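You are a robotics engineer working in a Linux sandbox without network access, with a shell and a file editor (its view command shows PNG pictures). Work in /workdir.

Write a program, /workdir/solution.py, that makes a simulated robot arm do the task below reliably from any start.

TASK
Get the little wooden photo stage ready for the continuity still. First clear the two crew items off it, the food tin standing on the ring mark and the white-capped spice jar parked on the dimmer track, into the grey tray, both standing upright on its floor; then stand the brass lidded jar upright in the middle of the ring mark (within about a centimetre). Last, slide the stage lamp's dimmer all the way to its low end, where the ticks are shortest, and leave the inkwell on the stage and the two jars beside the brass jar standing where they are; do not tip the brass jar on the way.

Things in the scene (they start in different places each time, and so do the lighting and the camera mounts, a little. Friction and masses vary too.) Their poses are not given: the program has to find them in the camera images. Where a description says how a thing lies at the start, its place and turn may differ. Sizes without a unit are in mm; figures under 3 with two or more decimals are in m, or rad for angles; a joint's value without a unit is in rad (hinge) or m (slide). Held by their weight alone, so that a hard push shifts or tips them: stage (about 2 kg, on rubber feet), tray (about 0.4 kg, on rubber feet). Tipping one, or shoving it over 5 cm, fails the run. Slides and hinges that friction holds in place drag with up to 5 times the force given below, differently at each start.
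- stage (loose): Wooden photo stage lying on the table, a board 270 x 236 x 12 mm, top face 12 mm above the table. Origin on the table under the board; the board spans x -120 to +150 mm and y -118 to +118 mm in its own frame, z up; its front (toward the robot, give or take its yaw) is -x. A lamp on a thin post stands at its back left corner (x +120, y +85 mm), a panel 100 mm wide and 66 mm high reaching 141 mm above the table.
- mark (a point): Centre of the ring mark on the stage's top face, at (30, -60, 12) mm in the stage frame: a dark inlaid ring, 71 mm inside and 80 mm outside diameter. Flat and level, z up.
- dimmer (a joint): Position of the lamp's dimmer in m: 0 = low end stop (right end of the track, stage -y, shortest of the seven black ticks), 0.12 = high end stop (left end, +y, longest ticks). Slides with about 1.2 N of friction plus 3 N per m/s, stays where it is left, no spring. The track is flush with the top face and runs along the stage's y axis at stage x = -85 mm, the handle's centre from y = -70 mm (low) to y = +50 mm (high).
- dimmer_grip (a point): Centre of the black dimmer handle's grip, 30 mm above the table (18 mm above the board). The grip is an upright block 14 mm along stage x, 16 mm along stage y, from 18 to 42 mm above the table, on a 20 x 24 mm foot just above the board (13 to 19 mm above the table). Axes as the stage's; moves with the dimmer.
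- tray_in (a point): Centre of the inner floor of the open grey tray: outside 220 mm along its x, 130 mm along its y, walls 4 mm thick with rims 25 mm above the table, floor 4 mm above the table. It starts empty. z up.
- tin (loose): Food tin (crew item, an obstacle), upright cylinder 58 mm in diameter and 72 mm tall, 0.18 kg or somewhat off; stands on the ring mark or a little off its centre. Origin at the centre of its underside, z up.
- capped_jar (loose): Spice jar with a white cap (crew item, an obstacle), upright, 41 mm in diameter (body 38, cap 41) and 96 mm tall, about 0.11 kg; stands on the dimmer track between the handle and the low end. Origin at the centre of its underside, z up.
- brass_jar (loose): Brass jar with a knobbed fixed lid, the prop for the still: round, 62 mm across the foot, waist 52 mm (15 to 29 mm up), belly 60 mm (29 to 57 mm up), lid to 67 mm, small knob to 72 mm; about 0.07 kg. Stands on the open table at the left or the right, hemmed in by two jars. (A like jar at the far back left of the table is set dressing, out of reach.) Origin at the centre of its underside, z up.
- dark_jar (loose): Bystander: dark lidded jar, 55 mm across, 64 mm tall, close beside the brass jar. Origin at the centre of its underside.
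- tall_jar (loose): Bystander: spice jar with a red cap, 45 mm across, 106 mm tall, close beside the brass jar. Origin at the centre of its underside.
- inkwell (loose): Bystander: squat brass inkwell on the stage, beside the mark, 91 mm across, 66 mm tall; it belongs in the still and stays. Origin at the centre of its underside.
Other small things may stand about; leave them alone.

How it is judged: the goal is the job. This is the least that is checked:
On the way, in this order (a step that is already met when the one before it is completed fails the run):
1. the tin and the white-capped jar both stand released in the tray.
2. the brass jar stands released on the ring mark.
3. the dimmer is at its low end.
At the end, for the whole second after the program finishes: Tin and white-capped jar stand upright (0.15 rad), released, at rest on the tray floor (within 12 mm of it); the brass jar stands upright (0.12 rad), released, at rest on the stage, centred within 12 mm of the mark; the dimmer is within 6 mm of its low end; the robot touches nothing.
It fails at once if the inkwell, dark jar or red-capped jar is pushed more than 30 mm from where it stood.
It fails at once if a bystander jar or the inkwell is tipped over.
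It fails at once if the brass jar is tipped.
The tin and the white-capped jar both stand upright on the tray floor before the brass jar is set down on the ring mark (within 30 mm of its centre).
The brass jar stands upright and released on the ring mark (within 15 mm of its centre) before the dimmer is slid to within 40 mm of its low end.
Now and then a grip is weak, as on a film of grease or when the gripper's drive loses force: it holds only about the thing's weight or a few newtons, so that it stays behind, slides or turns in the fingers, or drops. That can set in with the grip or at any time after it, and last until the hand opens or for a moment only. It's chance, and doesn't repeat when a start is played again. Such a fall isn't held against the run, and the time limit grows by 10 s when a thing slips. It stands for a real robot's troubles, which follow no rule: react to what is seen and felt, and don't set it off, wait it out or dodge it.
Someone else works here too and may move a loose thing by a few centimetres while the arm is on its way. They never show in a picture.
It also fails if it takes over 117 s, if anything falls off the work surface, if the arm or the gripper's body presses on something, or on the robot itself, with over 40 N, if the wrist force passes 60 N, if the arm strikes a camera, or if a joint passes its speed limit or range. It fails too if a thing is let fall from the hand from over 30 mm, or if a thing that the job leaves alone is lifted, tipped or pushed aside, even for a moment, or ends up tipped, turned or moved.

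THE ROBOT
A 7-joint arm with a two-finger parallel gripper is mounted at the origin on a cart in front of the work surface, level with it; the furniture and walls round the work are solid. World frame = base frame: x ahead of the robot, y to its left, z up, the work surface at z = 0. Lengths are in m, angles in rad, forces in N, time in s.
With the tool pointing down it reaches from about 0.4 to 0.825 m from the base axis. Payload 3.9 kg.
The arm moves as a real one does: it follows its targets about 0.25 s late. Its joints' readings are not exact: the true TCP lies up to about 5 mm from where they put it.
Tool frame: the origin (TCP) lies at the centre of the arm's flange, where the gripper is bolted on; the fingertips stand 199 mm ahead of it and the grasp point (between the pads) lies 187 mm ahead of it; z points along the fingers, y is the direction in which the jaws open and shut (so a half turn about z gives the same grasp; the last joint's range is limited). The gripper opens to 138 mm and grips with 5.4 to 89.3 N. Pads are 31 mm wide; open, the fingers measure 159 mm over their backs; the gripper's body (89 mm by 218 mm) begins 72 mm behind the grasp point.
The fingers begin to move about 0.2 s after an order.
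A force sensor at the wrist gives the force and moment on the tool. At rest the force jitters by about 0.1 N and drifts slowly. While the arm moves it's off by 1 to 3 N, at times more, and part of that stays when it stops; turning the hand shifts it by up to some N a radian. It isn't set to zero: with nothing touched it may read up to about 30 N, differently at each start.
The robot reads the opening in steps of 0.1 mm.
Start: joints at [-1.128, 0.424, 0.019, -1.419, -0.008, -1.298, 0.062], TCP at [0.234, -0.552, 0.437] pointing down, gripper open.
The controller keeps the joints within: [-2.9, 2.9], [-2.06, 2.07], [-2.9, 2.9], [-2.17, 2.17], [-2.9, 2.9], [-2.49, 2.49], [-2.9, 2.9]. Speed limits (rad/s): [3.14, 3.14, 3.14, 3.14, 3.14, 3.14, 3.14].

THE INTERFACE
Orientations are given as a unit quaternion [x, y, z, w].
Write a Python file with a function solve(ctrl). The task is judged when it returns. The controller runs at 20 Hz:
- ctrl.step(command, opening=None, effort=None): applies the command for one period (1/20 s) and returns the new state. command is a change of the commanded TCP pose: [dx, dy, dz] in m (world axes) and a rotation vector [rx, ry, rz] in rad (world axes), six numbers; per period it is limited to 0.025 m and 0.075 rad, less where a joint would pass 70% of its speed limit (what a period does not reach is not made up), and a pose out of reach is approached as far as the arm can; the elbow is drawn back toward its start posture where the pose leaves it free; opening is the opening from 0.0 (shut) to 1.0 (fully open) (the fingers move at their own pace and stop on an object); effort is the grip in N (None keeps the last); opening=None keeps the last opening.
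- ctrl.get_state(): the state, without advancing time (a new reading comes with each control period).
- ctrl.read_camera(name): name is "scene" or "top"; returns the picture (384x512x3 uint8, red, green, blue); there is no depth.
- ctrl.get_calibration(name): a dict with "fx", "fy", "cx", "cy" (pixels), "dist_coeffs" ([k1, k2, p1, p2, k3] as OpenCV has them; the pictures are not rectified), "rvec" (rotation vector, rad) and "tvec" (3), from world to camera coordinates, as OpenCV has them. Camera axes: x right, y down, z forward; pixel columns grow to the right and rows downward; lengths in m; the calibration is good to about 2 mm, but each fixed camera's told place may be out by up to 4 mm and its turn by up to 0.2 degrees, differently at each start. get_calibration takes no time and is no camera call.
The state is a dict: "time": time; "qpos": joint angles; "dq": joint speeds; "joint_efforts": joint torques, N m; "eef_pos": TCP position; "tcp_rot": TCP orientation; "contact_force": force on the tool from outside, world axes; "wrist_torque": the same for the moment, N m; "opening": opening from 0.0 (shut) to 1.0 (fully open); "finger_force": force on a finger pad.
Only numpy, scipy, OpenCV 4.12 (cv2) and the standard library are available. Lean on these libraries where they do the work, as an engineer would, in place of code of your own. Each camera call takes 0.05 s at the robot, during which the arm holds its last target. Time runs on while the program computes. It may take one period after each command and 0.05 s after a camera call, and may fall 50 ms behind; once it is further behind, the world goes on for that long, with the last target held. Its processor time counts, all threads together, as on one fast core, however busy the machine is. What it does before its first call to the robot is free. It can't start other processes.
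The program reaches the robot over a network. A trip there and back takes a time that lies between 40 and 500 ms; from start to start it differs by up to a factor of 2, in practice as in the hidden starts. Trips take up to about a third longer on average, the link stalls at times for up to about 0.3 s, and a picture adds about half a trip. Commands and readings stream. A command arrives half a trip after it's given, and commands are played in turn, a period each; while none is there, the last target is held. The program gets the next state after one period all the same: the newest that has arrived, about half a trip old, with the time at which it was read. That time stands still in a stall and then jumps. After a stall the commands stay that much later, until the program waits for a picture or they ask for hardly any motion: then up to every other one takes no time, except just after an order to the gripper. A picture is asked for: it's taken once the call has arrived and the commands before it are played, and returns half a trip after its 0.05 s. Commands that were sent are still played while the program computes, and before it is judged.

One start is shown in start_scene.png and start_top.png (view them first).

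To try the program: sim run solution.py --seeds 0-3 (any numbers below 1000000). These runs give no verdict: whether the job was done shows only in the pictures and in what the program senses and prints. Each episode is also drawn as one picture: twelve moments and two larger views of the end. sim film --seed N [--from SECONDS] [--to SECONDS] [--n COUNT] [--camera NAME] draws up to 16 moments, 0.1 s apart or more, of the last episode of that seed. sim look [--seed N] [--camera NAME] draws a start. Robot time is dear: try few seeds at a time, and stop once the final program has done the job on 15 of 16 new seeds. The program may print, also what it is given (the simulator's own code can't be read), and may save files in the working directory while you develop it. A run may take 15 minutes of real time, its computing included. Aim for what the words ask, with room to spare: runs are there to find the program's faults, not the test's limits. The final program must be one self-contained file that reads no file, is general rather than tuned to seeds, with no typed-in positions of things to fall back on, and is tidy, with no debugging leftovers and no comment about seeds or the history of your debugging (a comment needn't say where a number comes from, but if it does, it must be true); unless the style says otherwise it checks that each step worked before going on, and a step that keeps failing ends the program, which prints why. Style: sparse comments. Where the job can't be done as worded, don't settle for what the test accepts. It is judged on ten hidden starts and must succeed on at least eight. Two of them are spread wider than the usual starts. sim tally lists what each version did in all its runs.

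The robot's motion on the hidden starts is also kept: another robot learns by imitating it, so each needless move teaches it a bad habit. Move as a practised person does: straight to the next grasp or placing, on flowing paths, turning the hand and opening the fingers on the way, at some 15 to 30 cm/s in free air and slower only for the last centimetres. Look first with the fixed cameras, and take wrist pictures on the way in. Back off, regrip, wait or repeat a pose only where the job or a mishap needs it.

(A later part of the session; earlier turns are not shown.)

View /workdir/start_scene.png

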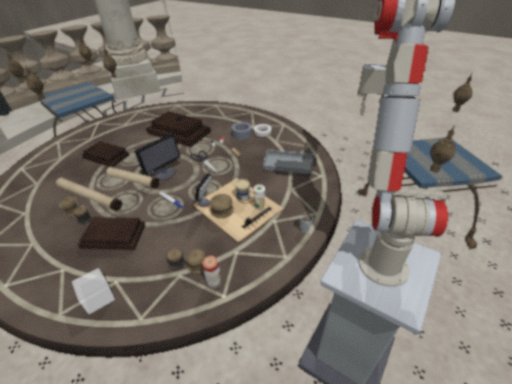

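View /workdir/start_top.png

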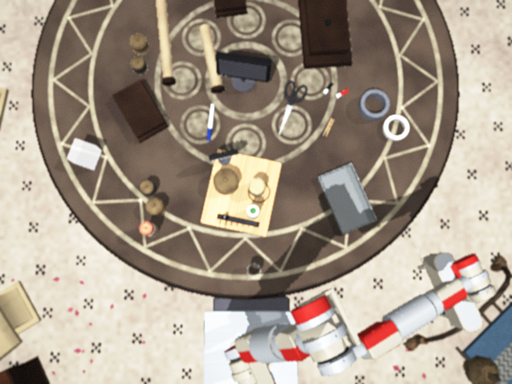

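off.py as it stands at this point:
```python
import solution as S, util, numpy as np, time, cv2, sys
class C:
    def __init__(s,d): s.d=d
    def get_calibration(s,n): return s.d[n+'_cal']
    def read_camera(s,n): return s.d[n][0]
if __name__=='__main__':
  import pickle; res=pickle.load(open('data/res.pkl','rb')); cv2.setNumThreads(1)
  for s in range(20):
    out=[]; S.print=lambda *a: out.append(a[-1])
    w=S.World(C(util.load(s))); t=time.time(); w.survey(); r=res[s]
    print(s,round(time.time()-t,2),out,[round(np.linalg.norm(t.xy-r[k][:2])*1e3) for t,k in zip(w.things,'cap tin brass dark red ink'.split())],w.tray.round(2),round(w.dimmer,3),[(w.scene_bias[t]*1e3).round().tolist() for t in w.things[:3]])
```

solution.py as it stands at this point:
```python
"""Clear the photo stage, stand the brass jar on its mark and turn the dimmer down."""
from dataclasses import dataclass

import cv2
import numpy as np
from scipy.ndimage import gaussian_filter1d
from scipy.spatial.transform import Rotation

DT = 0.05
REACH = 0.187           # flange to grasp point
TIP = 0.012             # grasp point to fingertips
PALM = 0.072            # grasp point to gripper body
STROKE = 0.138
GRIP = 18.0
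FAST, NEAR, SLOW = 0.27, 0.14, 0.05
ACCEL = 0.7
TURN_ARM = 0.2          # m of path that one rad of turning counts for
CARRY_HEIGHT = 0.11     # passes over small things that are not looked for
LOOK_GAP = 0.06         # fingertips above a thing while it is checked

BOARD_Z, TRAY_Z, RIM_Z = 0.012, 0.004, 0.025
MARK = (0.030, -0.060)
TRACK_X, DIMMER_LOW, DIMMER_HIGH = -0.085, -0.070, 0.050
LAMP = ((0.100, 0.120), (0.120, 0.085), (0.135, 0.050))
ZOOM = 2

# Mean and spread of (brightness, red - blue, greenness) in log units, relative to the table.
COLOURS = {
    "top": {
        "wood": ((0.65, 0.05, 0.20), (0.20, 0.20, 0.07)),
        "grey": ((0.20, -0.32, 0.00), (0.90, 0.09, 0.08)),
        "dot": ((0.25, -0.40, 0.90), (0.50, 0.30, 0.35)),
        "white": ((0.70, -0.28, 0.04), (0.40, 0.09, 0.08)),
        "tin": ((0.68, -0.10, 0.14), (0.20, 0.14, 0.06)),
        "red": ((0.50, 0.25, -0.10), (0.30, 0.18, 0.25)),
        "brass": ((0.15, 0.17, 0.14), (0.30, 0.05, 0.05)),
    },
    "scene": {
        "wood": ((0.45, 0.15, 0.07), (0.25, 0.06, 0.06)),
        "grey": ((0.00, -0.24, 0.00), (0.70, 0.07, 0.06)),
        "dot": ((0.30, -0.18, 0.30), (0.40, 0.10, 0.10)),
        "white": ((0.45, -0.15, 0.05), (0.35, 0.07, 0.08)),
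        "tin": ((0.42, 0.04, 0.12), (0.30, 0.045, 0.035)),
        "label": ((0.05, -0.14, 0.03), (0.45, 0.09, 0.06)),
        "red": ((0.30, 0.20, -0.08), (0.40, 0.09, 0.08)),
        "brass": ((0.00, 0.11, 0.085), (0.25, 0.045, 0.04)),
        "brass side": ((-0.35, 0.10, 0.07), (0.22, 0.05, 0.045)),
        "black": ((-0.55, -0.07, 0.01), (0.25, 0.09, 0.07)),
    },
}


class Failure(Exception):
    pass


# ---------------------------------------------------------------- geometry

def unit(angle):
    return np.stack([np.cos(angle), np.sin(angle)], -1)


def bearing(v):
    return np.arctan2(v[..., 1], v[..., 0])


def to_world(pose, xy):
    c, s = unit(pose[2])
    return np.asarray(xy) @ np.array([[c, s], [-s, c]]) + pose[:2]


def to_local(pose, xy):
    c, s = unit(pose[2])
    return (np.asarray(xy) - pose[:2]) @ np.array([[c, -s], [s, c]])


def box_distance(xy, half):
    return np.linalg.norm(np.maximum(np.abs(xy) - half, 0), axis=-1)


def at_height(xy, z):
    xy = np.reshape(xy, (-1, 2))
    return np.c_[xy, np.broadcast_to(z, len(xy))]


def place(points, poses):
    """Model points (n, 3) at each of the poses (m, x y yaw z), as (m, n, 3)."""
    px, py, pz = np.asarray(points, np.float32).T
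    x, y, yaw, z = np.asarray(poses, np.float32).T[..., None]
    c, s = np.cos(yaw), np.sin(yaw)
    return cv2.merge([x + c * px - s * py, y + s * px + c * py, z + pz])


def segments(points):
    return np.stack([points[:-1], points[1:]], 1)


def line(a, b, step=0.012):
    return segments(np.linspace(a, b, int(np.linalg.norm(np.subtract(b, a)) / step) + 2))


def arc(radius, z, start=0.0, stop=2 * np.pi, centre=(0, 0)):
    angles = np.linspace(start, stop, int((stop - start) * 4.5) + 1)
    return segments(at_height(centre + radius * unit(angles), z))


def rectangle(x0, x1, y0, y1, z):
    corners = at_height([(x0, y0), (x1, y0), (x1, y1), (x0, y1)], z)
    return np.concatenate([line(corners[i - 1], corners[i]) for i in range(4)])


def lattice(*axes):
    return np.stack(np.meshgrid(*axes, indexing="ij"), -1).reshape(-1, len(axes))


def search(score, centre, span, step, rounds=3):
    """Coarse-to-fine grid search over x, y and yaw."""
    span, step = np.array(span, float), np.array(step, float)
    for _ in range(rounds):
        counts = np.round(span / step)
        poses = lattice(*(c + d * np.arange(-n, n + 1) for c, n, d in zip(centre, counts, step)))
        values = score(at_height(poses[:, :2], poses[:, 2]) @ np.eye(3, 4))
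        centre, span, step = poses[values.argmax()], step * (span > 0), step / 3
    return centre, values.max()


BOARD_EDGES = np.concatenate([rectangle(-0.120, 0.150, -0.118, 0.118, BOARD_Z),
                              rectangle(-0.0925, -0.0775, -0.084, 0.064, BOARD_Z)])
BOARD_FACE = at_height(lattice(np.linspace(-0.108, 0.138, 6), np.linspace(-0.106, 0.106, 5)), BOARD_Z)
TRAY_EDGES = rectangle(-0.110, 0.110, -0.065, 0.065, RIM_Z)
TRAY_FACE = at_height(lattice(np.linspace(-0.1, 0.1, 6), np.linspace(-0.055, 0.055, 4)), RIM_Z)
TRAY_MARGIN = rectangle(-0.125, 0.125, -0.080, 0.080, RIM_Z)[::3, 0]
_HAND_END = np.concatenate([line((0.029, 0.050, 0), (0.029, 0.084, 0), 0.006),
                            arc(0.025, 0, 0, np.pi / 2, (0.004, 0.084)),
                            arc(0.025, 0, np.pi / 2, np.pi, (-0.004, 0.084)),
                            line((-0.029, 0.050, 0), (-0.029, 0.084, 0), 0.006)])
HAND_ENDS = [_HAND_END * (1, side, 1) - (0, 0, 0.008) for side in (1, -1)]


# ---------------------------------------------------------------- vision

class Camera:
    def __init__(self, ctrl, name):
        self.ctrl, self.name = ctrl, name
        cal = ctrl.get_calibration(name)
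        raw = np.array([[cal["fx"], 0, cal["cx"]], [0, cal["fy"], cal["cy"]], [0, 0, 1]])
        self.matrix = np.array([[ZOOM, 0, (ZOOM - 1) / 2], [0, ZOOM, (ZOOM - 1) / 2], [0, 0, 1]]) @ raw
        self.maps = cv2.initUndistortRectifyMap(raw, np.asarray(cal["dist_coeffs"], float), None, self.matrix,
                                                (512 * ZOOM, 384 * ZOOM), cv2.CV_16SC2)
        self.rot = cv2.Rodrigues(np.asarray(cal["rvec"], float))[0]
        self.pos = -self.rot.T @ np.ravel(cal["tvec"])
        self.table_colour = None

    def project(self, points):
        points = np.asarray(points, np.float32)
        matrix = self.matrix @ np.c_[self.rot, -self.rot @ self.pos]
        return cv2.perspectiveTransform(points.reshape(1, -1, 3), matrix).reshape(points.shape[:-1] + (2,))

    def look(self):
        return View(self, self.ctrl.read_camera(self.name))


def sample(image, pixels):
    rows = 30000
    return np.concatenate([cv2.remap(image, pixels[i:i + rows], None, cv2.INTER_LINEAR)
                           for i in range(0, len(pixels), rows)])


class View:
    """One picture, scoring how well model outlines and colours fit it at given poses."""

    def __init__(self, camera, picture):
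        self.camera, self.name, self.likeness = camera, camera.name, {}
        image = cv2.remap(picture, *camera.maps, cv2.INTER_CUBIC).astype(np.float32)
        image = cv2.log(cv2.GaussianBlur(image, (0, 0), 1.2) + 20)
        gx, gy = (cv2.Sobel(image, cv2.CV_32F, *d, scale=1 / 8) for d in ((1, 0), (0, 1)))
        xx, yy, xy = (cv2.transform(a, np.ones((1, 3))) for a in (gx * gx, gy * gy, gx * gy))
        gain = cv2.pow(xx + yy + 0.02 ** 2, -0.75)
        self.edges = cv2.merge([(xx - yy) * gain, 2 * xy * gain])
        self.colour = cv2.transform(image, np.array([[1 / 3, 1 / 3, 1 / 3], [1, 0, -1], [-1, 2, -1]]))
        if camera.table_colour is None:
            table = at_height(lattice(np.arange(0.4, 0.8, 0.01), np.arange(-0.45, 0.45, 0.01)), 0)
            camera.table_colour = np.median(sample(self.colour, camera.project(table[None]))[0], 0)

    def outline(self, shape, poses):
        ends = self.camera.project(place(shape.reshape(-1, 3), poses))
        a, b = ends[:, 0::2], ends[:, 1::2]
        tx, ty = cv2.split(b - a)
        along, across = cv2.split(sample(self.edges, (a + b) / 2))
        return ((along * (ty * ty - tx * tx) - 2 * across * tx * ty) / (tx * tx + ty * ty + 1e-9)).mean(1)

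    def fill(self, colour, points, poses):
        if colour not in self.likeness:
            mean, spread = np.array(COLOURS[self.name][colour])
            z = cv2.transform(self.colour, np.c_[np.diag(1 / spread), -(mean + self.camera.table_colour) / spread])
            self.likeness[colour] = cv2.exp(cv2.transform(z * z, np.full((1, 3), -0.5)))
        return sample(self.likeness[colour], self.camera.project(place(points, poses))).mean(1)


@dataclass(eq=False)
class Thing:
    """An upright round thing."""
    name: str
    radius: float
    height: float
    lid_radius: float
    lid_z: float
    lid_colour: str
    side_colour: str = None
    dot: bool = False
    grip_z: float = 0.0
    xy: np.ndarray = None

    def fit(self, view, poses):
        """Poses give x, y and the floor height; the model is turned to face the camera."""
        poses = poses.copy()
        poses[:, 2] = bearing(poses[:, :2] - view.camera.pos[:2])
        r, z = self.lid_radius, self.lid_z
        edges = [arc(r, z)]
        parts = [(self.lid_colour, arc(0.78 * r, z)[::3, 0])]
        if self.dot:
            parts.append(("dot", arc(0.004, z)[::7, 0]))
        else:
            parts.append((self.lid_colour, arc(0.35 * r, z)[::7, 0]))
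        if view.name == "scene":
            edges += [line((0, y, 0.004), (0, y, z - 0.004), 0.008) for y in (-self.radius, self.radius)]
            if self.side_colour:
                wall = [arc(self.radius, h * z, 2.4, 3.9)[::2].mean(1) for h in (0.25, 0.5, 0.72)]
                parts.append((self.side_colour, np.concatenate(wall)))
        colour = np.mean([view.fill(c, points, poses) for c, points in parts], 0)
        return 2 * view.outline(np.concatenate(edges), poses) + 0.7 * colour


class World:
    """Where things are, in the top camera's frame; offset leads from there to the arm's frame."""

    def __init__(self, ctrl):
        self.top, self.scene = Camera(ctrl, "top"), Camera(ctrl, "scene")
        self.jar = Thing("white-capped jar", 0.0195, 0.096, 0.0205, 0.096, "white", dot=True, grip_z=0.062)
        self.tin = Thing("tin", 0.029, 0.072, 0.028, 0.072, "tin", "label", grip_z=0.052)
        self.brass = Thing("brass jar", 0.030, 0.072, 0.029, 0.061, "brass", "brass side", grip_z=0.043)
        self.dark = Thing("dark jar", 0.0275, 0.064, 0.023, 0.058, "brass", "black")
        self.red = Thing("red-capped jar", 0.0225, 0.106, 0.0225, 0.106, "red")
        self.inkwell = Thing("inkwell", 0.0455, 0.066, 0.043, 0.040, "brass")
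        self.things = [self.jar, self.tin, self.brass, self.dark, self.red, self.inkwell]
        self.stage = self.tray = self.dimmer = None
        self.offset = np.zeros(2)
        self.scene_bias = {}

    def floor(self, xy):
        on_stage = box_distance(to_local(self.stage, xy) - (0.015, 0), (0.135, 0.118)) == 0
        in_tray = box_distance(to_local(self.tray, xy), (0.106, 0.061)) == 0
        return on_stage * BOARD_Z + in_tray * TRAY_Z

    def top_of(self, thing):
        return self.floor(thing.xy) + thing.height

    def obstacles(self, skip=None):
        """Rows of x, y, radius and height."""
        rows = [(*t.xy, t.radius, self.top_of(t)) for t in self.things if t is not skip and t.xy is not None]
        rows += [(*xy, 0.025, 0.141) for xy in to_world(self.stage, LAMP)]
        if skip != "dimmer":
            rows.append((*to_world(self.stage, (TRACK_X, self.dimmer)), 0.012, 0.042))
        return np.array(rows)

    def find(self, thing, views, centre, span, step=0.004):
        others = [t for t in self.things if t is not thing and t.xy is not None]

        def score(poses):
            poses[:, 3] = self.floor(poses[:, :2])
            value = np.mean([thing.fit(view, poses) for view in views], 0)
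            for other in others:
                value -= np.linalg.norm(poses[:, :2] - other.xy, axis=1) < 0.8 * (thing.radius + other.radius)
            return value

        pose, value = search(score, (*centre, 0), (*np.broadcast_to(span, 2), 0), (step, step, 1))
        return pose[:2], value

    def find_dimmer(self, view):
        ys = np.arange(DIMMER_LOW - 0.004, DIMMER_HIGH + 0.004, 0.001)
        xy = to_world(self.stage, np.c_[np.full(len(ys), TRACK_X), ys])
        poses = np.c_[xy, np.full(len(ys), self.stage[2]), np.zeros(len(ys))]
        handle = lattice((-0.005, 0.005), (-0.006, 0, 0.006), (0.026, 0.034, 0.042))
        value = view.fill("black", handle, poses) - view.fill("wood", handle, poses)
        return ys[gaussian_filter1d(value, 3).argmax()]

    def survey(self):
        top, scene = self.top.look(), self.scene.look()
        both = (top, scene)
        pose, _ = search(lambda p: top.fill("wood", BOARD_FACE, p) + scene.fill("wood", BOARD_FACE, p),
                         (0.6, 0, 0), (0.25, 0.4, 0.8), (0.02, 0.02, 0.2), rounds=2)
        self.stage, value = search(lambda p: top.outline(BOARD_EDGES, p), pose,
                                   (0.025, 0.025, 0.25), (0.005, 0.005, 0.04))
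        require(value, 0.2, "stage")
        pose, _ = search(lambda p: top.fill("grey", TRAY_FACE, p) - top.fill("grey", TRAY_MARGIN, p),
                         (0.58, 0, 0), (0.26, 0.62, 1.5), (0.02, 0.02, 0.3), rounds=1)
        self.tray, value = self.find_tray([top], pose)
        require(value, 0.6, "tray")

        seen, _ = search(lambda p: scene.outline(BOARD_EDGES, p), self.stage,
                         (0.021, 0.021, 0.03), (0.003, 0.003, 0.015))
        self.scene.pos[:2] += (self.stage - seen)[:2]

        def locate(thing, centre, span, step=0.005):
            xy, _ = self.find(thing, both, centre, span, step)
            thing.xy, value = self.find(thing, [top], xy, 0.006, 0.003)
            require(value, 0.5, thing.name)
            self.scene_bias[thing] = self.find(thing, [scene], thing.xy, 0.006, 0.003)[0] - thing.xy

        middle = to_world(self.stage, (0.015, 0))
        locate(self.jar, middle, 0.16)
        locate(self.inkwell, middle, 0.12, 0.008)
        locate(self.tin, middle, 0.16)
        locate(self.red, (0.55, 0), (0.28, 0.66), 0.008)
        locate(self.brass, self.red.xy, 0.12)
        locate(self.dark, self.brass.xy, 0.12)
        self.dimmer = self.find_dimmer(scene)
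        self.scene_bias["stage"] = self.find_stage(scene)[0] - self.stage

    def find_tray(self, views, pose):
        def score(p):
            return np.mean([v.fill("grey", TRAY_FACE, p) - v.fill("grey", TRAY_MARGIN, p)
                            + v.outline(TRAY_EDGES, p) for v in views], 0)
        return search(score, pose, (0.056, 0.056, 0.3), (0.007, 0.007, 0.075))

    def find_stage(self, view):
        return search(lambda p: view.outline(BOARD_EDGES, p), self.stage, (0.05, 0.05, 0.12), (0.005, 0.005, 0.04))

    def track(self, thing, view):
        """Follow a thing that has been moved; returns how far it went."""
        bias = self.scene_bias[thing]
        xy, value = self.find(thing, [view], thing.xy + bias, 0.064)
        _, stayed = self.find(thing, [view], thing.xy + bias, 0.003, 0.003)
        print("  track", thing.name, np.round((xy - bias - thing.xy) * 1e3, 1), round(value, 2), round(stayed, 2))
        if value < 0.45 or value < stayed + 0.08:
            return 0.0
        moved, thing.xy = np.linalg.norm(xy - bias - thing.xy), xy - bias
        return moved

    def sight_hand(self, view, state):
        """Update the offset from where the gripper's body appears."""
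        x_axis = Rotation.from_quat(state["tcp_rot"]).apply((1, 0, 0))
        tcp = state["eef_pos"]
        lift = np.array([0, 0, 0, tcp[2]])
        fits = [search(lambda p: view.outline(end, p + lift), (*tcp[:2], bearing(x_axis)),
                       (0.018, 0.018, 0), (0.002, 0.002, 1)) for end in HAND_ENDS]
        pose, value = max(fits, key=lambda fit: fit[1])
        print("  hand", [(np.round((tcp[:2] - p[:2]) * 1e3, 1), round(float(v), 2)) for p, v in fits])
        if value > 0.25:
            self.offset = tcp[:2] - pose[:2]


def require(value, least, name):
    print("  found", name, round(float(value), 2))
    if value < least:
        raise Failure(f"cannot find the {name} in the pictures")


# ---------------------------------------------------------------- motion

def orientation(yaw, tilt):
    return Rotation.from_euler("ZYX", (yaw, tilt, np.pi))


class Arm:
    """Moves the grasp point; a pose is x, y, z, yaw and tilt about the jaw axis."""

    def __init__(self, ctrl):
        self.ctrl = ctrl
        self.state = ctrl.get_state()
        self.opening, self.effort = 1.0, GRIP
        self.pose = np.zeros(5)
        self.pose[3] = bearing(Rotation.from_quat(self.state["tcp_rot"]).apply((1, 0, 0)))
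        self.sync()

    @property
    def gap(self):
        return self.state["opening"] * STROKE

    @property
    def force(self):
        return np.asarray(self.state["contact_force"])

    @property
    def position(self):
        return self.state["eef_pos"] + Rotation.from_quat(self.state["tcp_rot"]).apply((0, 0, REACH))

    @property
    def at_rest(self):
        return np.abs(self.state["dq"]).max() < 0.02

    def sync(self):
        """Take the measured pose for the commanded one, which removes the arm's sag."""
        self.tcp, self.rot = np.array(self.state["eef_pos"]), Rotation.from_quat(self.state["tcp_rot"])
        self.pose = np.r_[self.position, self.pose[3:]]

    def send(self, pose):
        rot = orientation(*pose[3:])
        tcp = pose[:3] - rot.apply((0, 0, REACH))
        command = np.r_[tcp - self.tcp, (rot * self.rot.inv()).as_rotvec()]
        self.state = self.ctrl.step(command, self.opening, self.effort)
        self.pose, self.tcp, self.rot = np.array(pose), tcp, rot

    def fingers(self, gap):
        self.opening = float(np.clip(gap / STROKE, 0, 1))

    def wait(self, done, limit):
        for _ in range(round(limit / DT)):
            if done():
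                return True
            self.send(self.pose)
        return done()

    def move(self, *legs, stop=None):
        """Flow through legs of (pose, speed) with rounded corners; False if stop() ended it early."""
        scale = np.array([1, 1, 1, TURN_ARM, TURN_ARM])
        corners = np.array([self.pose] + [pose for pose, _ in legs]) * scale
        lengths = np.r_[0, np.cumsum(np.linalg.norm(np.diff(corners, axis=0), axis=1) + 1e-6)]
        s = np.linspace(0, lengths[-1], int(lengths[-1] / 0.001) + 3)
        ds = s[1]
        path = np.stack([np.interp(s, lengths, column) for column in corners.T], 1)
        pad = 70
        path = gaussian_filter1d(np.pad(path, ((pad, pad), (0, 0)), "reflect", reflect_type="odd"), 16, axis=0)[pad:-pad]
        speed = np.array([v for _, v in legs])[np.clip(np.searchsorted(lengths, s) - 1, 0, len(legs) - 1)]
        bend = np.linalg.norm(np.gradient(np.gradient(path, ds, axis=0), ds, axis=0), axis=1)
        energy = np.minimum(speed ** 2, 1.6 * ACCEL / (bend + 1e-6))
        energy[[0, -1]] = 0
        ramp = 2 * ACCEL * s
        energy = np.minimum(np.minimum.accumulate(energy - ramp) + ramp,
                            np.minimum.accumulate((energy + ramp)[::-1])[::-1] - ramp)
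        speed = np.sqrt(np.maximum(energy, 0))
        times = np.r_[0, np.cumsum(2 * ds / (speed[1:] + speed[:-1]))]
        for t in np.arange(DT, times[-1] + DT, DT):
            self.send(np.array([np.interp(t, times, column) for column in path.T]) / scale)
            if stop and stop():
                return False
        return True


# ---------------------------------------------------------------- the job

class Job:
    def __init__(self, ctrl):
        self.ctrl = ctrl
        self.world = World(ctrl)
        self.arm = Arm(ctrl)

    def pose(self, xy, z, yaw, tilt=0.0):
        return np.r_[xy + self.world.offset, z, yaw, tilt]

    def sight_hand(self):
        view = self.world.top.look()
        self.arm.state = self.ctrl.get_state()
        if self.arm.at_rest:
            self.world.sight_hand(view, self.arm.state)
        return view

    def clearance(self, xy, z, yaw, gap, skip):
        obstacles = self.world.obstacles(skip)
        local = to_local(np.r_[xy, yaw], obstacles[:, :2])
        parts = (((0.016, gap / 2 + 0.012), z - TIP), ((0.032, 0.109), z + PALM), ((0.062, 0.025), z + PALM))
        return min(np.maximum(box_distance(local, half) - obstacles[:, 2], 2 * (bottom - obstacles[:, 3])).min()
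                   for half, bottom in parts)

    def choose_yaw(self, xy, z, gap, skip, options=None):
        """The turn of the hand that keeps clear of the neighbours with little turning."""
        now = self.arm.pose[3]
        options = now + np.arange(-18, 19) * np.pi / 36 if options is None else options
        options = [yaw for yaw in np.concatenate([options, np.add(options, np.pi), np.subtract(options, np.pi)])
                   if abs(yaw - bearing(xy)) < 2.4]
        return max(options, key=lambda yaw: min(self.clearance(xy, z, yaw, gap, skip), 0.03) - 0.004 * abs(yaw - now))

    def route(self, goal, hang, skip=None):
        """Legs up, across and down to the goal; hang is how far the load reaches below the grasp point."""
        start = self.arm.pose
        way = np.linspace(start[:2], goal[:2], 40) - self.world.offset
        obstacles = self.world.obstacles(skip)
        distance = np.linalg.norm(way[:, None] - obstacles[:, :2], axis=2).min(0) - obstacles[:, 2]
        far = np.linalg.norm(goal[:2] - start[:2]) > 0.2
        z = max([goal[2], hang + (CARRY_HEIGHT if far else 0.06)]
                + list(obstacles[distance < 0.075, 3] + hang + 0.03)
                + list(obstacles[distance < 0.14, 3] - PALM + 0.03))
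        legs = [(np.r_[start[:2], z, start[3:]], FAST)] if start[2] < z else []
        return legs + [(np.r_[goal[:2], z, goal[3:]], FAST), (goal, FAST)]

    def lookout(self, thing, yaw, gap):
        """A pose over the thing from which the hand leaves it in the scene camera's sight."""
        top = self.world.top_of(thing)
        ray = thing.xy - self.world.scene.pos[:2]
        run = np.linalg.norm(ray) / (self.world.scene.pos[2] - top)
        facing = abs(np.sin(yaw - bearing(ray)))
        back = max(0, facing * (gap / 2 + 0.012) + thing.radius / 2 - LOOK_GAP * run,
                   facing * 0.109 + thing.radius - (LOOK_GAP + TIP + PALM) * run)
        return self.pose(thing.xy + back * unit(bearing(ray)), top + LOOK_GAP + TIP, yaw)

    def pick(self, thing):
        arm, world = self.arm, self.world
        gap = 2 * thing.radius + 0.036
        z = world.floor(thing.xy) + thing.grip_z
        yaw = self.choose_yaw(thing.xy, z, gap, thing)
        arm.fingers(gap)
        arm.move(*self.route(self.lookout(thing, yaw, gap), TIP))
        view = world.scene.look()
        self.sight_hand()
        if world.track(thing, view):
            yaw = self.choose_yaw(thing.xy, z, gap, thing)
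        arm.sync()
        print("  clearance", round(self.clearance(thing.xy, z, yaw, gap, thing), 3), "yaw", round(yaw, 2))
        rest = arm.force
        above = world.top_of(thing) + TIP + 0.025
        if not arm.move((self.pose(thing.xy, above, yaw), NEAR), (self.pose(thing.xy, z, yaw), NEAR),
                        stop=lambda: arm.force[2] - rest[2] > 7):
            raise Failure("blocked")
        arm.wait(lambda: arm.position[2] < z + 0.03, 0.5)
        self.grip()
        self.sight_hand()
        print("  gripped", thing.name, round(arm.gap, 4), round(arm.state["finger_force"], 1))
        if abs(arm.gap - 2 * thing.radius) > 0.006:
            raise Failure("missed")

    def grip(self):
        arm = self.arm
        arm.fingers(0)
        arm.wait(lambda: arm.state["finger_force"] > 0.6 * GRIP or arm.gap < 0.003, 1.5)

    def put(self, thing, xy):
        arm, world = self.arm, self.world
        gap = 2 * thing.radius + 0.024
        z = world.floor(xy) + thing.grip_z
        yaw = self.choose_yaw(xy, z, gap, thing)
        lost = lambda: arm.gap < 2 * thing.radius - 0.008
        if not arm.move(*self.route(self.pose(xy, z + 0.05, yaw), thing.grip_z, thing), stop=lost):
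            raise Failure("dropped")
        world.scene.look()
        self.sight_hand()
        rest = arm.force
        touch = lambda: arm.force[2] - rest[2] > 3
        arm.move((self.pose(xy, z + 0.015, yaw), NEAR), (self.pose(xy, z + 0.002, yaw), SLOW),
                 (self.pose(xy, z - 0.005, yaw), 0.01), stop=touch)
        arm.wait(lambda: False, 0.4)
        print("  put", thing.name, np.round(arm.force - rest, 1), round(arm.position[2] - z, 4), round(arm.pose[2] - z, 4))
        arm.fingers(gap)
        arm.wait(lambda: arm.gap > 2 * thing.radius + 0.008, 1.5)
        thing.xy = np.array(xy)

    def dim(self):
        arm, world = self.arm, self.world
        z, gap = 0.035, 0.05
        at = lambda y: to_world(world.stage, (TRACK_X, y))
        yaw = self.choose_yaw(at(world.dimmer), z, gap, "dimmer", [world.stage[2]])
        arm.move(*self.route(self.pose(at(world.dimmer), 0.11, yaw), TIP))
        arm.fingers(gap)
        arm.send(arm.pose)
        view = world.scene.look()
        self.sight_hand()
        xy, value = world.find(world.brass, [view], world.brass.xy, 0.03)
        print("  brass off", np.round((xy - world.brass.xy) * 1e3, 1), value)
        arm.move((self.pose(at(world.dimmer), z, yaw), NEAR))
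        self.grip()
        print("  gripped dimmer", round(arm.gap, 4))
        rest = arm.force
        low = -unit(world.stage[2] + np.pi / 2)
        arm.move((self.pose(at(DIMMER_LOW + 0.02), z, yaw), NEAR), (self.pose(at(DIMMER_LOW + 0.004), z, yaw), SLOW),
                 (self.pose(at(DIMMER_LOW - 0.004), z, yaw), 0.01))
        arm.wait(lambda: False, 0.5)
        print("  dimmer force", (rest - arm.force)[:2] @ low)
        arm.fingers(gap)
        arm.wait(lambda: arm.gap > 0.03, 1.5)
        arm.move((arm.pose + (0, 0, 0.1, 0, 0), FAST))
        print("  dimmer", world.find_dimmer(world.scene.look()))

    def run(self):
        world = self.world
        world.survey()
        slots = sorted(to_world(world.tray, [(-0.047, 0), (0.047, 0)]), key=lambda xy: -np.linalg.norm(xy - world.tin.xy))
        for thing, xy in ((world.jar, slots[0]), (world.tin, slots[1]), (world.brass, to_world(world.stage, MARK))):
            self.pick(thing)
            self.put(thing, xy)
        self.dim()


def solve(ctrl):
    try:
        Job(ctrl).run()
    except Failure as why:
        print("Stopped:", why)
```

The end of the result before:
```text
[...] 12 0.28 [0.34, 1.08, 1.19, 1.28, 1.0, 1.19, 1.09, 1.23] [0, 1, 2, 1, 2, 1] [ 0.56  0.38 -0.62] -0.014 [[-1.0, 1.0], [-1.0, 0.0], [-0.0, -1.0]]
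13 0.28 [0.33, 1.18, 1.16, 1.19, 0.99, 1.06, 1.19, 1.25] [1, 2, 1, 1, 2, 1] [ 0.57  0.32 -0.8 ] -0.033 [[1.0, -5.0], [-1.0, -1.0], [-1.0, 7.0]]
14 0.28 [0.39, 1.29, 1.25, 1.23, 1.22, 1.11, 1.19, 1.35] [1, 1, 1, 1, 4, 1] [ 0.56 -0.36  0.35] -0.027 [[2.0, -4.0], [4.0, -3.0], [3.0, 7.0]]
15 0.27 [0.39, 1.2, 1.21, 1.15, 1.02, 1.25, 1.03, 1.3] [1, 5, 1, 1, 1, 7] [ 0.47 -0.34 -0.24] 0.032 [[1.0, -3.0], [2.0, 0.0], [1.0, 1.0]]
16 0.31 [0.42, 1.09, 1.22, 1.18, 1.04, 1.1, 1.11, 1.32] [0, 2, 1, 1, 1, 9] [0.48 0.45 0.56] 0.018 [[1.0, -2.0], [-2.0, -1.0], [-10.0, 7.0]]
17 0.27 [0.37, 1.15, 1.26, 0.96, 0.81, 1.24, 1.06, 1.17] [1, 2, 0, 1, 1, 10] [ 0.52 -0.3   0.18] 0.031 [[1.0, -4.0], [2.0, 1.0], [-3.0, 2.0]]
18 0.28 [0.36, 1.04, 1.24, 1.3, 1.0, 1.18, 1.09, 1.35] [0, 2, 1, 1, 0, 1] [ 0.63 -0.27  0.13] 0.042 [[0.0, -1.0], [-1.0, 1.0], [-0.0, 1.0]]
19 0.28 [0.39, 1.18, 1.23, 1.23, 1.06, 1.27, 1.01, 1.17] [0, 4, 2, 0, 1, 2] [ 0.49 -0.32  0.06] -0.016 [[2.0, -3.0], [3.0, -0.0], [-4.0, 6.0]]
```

```bash
cd /workdir; python3 - <<'E'
import re
s=open('solution.py').read()
s=s.replace("edges = [arc(r, z)]","edges = [arc(r, z), arc(self.radius, 0.002, 2.1, 4.2)]")
s=s.replace('''value = view.fill("black", handle, poses) - view.fill("wood", handle, poses)
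        return ys[gaussian_filter1d(value, 3).argmax()]''','''brightness = sample(view.colour, view.camera.project(place(handle, poses)))[..., 0].mean(1)
        return ys[gaussian_filter1d(brightness, 3).argmin()]''')
open('solution.py','w').write(s)
E
python3 off.py; cat > ov.py <<'E'
import solution as S, util, numpy as np, cv2, sys
from off import C
S.print=lambda *a:0
def crop(w,cam,pic,t,xy,h=22,k=5,col=(0,255,0)):
    im=cv2.remap(pic,*cam.maps,cv2.INTER_CUBIC); f=float(w.floor(xy))
    c=cam.project([*xy,f+t.height*.6]); im=cv2.resize(cv2.getRectSubPix(im,(2*h,2*h),tuple(map(float,c))),None,fx=k,fy=k,interpolation=cv2.INTER_CUBIC)
    for P in(S.arc(t.lid_radius,t.lid_z+f,centre=xy)[:,0],S.arc(t.radius,f,centre=xy)[::2,0]):
        for p in (cam.project(P)-c+h)*k-.5: cv2.circle(im,tuple(np.round(p).astype(int)),1,col,-1)
    return im
if __name__=='__main__':
  ims=[]
  for s in (0,1,2,8,10,11,15,16,17,19):
    d=util.load(s); w=S.World(C(d)); w.survey()
    for t in w.things[:3]:
        ims+=[crop(w,w.top,d['top'][0],t,t.xy,24,4),crop(w,w.scene,d['scene'][0],t,t.xy+w.scene_bias[t],24,4)]
    t=S.Thing('',.008,.03,.008,.03,''); xy=S.to_world(w.stage,(S.TRACK_X,w.dimmer))
    ims+=[crop(w,w.top,d['top'][0],t,xy,24,4),crop(w,w.scene,d['scene'][0],t,xy,24,4)]
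  util.save('z.png',util.grid(ims,8))
E
python3 ov.py
```

View /workdir/pics/z.png

```text
0 0.34 [0.39, 1.24, 1.17, 1.33, 1.1, 1.09, 1.03, 1.25] [1, 1, 3, 1, 1, 7] [0.48 0.3  0.33] -0.019 [[1.0, -2.0], [-0.0, -0.0], [-1.0, 8.0]]
1 0.3 [0.42, 1.21, 1.26, 1.29, 1.02, 1.12, 1.21, 1.26] [1, 7, 1, 2, 1, 5] [ 0.54  0.44 -0.14] 0.046 [[-0.0, -3.0], [-1.0, -5.0], [-1.0, -0.0]]
2 0.3 [0.39, 1.3, 1.3, 1.24, 1.2, 1.14, 1.23, 1.3] [1, 1, 1, 1, 1, 9] [ 0.49  0.38 -0.72] 0.031 [[2.0, -4.0], [-1.0, 1.0], [1.0, -3.0]]
3 0.31 [0.4, 1.14, 1.22, 1.39, 1.03, 1.02, 1.07, 1.31] [0, 8, 1, 1, 2, 7] [ 0.49  0.39 -0.54] 0.046 [[0.0, -4.0], [-3.0, -3.0], [-2.0, -1.0]]
4 0.29 [0.42, 1.22, 1.2, 1.36, 1.11, 1.27, 1.17, 1.42] [1, 3, 1, 1, 0, 5] [ 0.46  0.28 -0.52] 0.029 [[2.0, -3.0], [2.0, 0.0], [-2.0, 2.0]]
5 0.29 [0.41, 1.24, 1.2, 1.33, 1.02, 1.11, 1.02, 1.39] [1, 1, 1, 1, 1, 9] [ 0.51 -0.48 -0.73] -0.042 [[3.0, -5.0], [-0.0, -1.0], [-5.0, 2.0]]
6 0.29 [0.39, 1.24, 1.05, 1.23, 1.02, 1.14, 1.08, 1.4] [1, 1, 2, 1, 1, 11] [ 0.54 -0.29 -0.27] 0.049 [[0.0, -3.0], [0.0, -0.0], [-5.0, 4.0]]
7 0.29 [0.41, 1.12, 1.3, 1.38, 1.1, 1.14, 1.18, 1.34] [2, 1, 1, 3, 2, 7] [0.6  0.35 0.51] -0.046 [[-0.0, -1.0], [0.0, 2.0], [-5.0, 5.0]]
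8 0.29 [0.4, 1.19, 1.18, 1.34, 0.99, 1.07, 1.06, 1.43] [1, 2, 1, 1, 1, 8] [ 0.55 -0.35 -0.18] 0.039 [[2.0, -4.0], [1.0, -1.0], [1.0, 4.0]]
9 0.28 [0.42, 1.25, 1.07, 1.21, 0.93, 0.96, 1.09, 1.35] [0, 3, 1, 1, 2, 11] [ 0.53 -0.33  0.67] 0.049 [[0.0, -3.0], [1.0, -3.0], [-5.0, -4.0]]
10 0.29 [0.36, 1.2, 1.12, 1.27, 0.96, 1.2, 1.06, 1.3] [0, 1, 1, 1, 1, 9] [0.59 0.3  0.54] 0.037 [[-1.0, -3.0], [0.0, -2.0], [-8.0, 2.0]]
11 0.29 [0.42, 1.3, 1.19, 1.29, 1.05, 1.08, 1.08, 1.29] [1, 0, 0, 1, 2, 7] [ 0.53 -0.36 -0.58] 0.039 [[0.0, -7.0], [-1.0, -5.0], [-3.0, -5.0]]
12 0.29 [0.34, 1.08, 1.15, 1.23, 1.02, 1.06, 1.12, 1.27] [1, 0, 3, 2, 2, 2] [ 0.56  0.38 -0.62] 0.044 [[-2.0, 1.0], [-2.0, 1.0], [-2.0, -2.0]]
13 0.28 [0.33, 1.18, 1.1, 1.2, 1.04, 0.99, 1.21, 1.27] [1, 2, 1, 1, 2, 7] [ 0.57  0.32 -0.8 ] -0.035 [[-1.0, -5.0], [-1.0, -3.0], [0.0, 1.0]]
14 0.29 [0.39, 1.29, 1.23, 1.27, 1.18, 1.0, 1.11, 1.2] [1, 0, 1, 2, 5, 2] [ 0.56 -0.36  0.35] 0.043 [[1.0, -4.0], [3.0, -4.0], [4.0, 6.0]]
15 0.29 [0.39, 1.2, 1.14, 1.23, 1.03, 1.15, 0.97, 1.3] [2, 5, 0, 2, 1, 8] [ 0.47 -0.34 -0.24] 0.033 [[2.0, -4.0], [2.0, -0.0], [0.0, 1.0]]
16 0.29 [0.42, 1.09, 1.26, 1.3, 1.11, 1.04, 1.08, 1.33] [0, 1, 3, 2, 1, 9] [0.48 0.45 0.56] 0.023 [[3.0, -5.0], [-5.0, -0.0], [-6.0, 7.0]]
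17 0.29 [0.37, 1.15, 1.19, 1.08, 0.86, 1.14, 1.02, 1.19] [2, 2, 0, 1, 2, 2] [ 0.52 -0.3   0.18] 0.033 [[2.0, -4.0], [1.0, 0.0], [-3.0, 2.0]]
18 0.29 [0.36, 1.04, 1.2, 1.27, 1.06, 1.06, 1.08, 1.34] [2, 2, 1, 2, 1, 8] [ 0.63 -0.27  0.13] 0.043 [[-2.0, -1.0], [-1.0, 1.0], [-1.0, 0.0]]
19 0.29 [0.39, 1.18, 1.12, 1.25, 1.09, 1.19, 0.94, 1.16] [0, 4, 1, 1, 1, 7] [ 0.49 -0.32  0.06] 0.026 [[2.0, -3.0], [2.0, 0.0], [-5.0, 5.0]]
```

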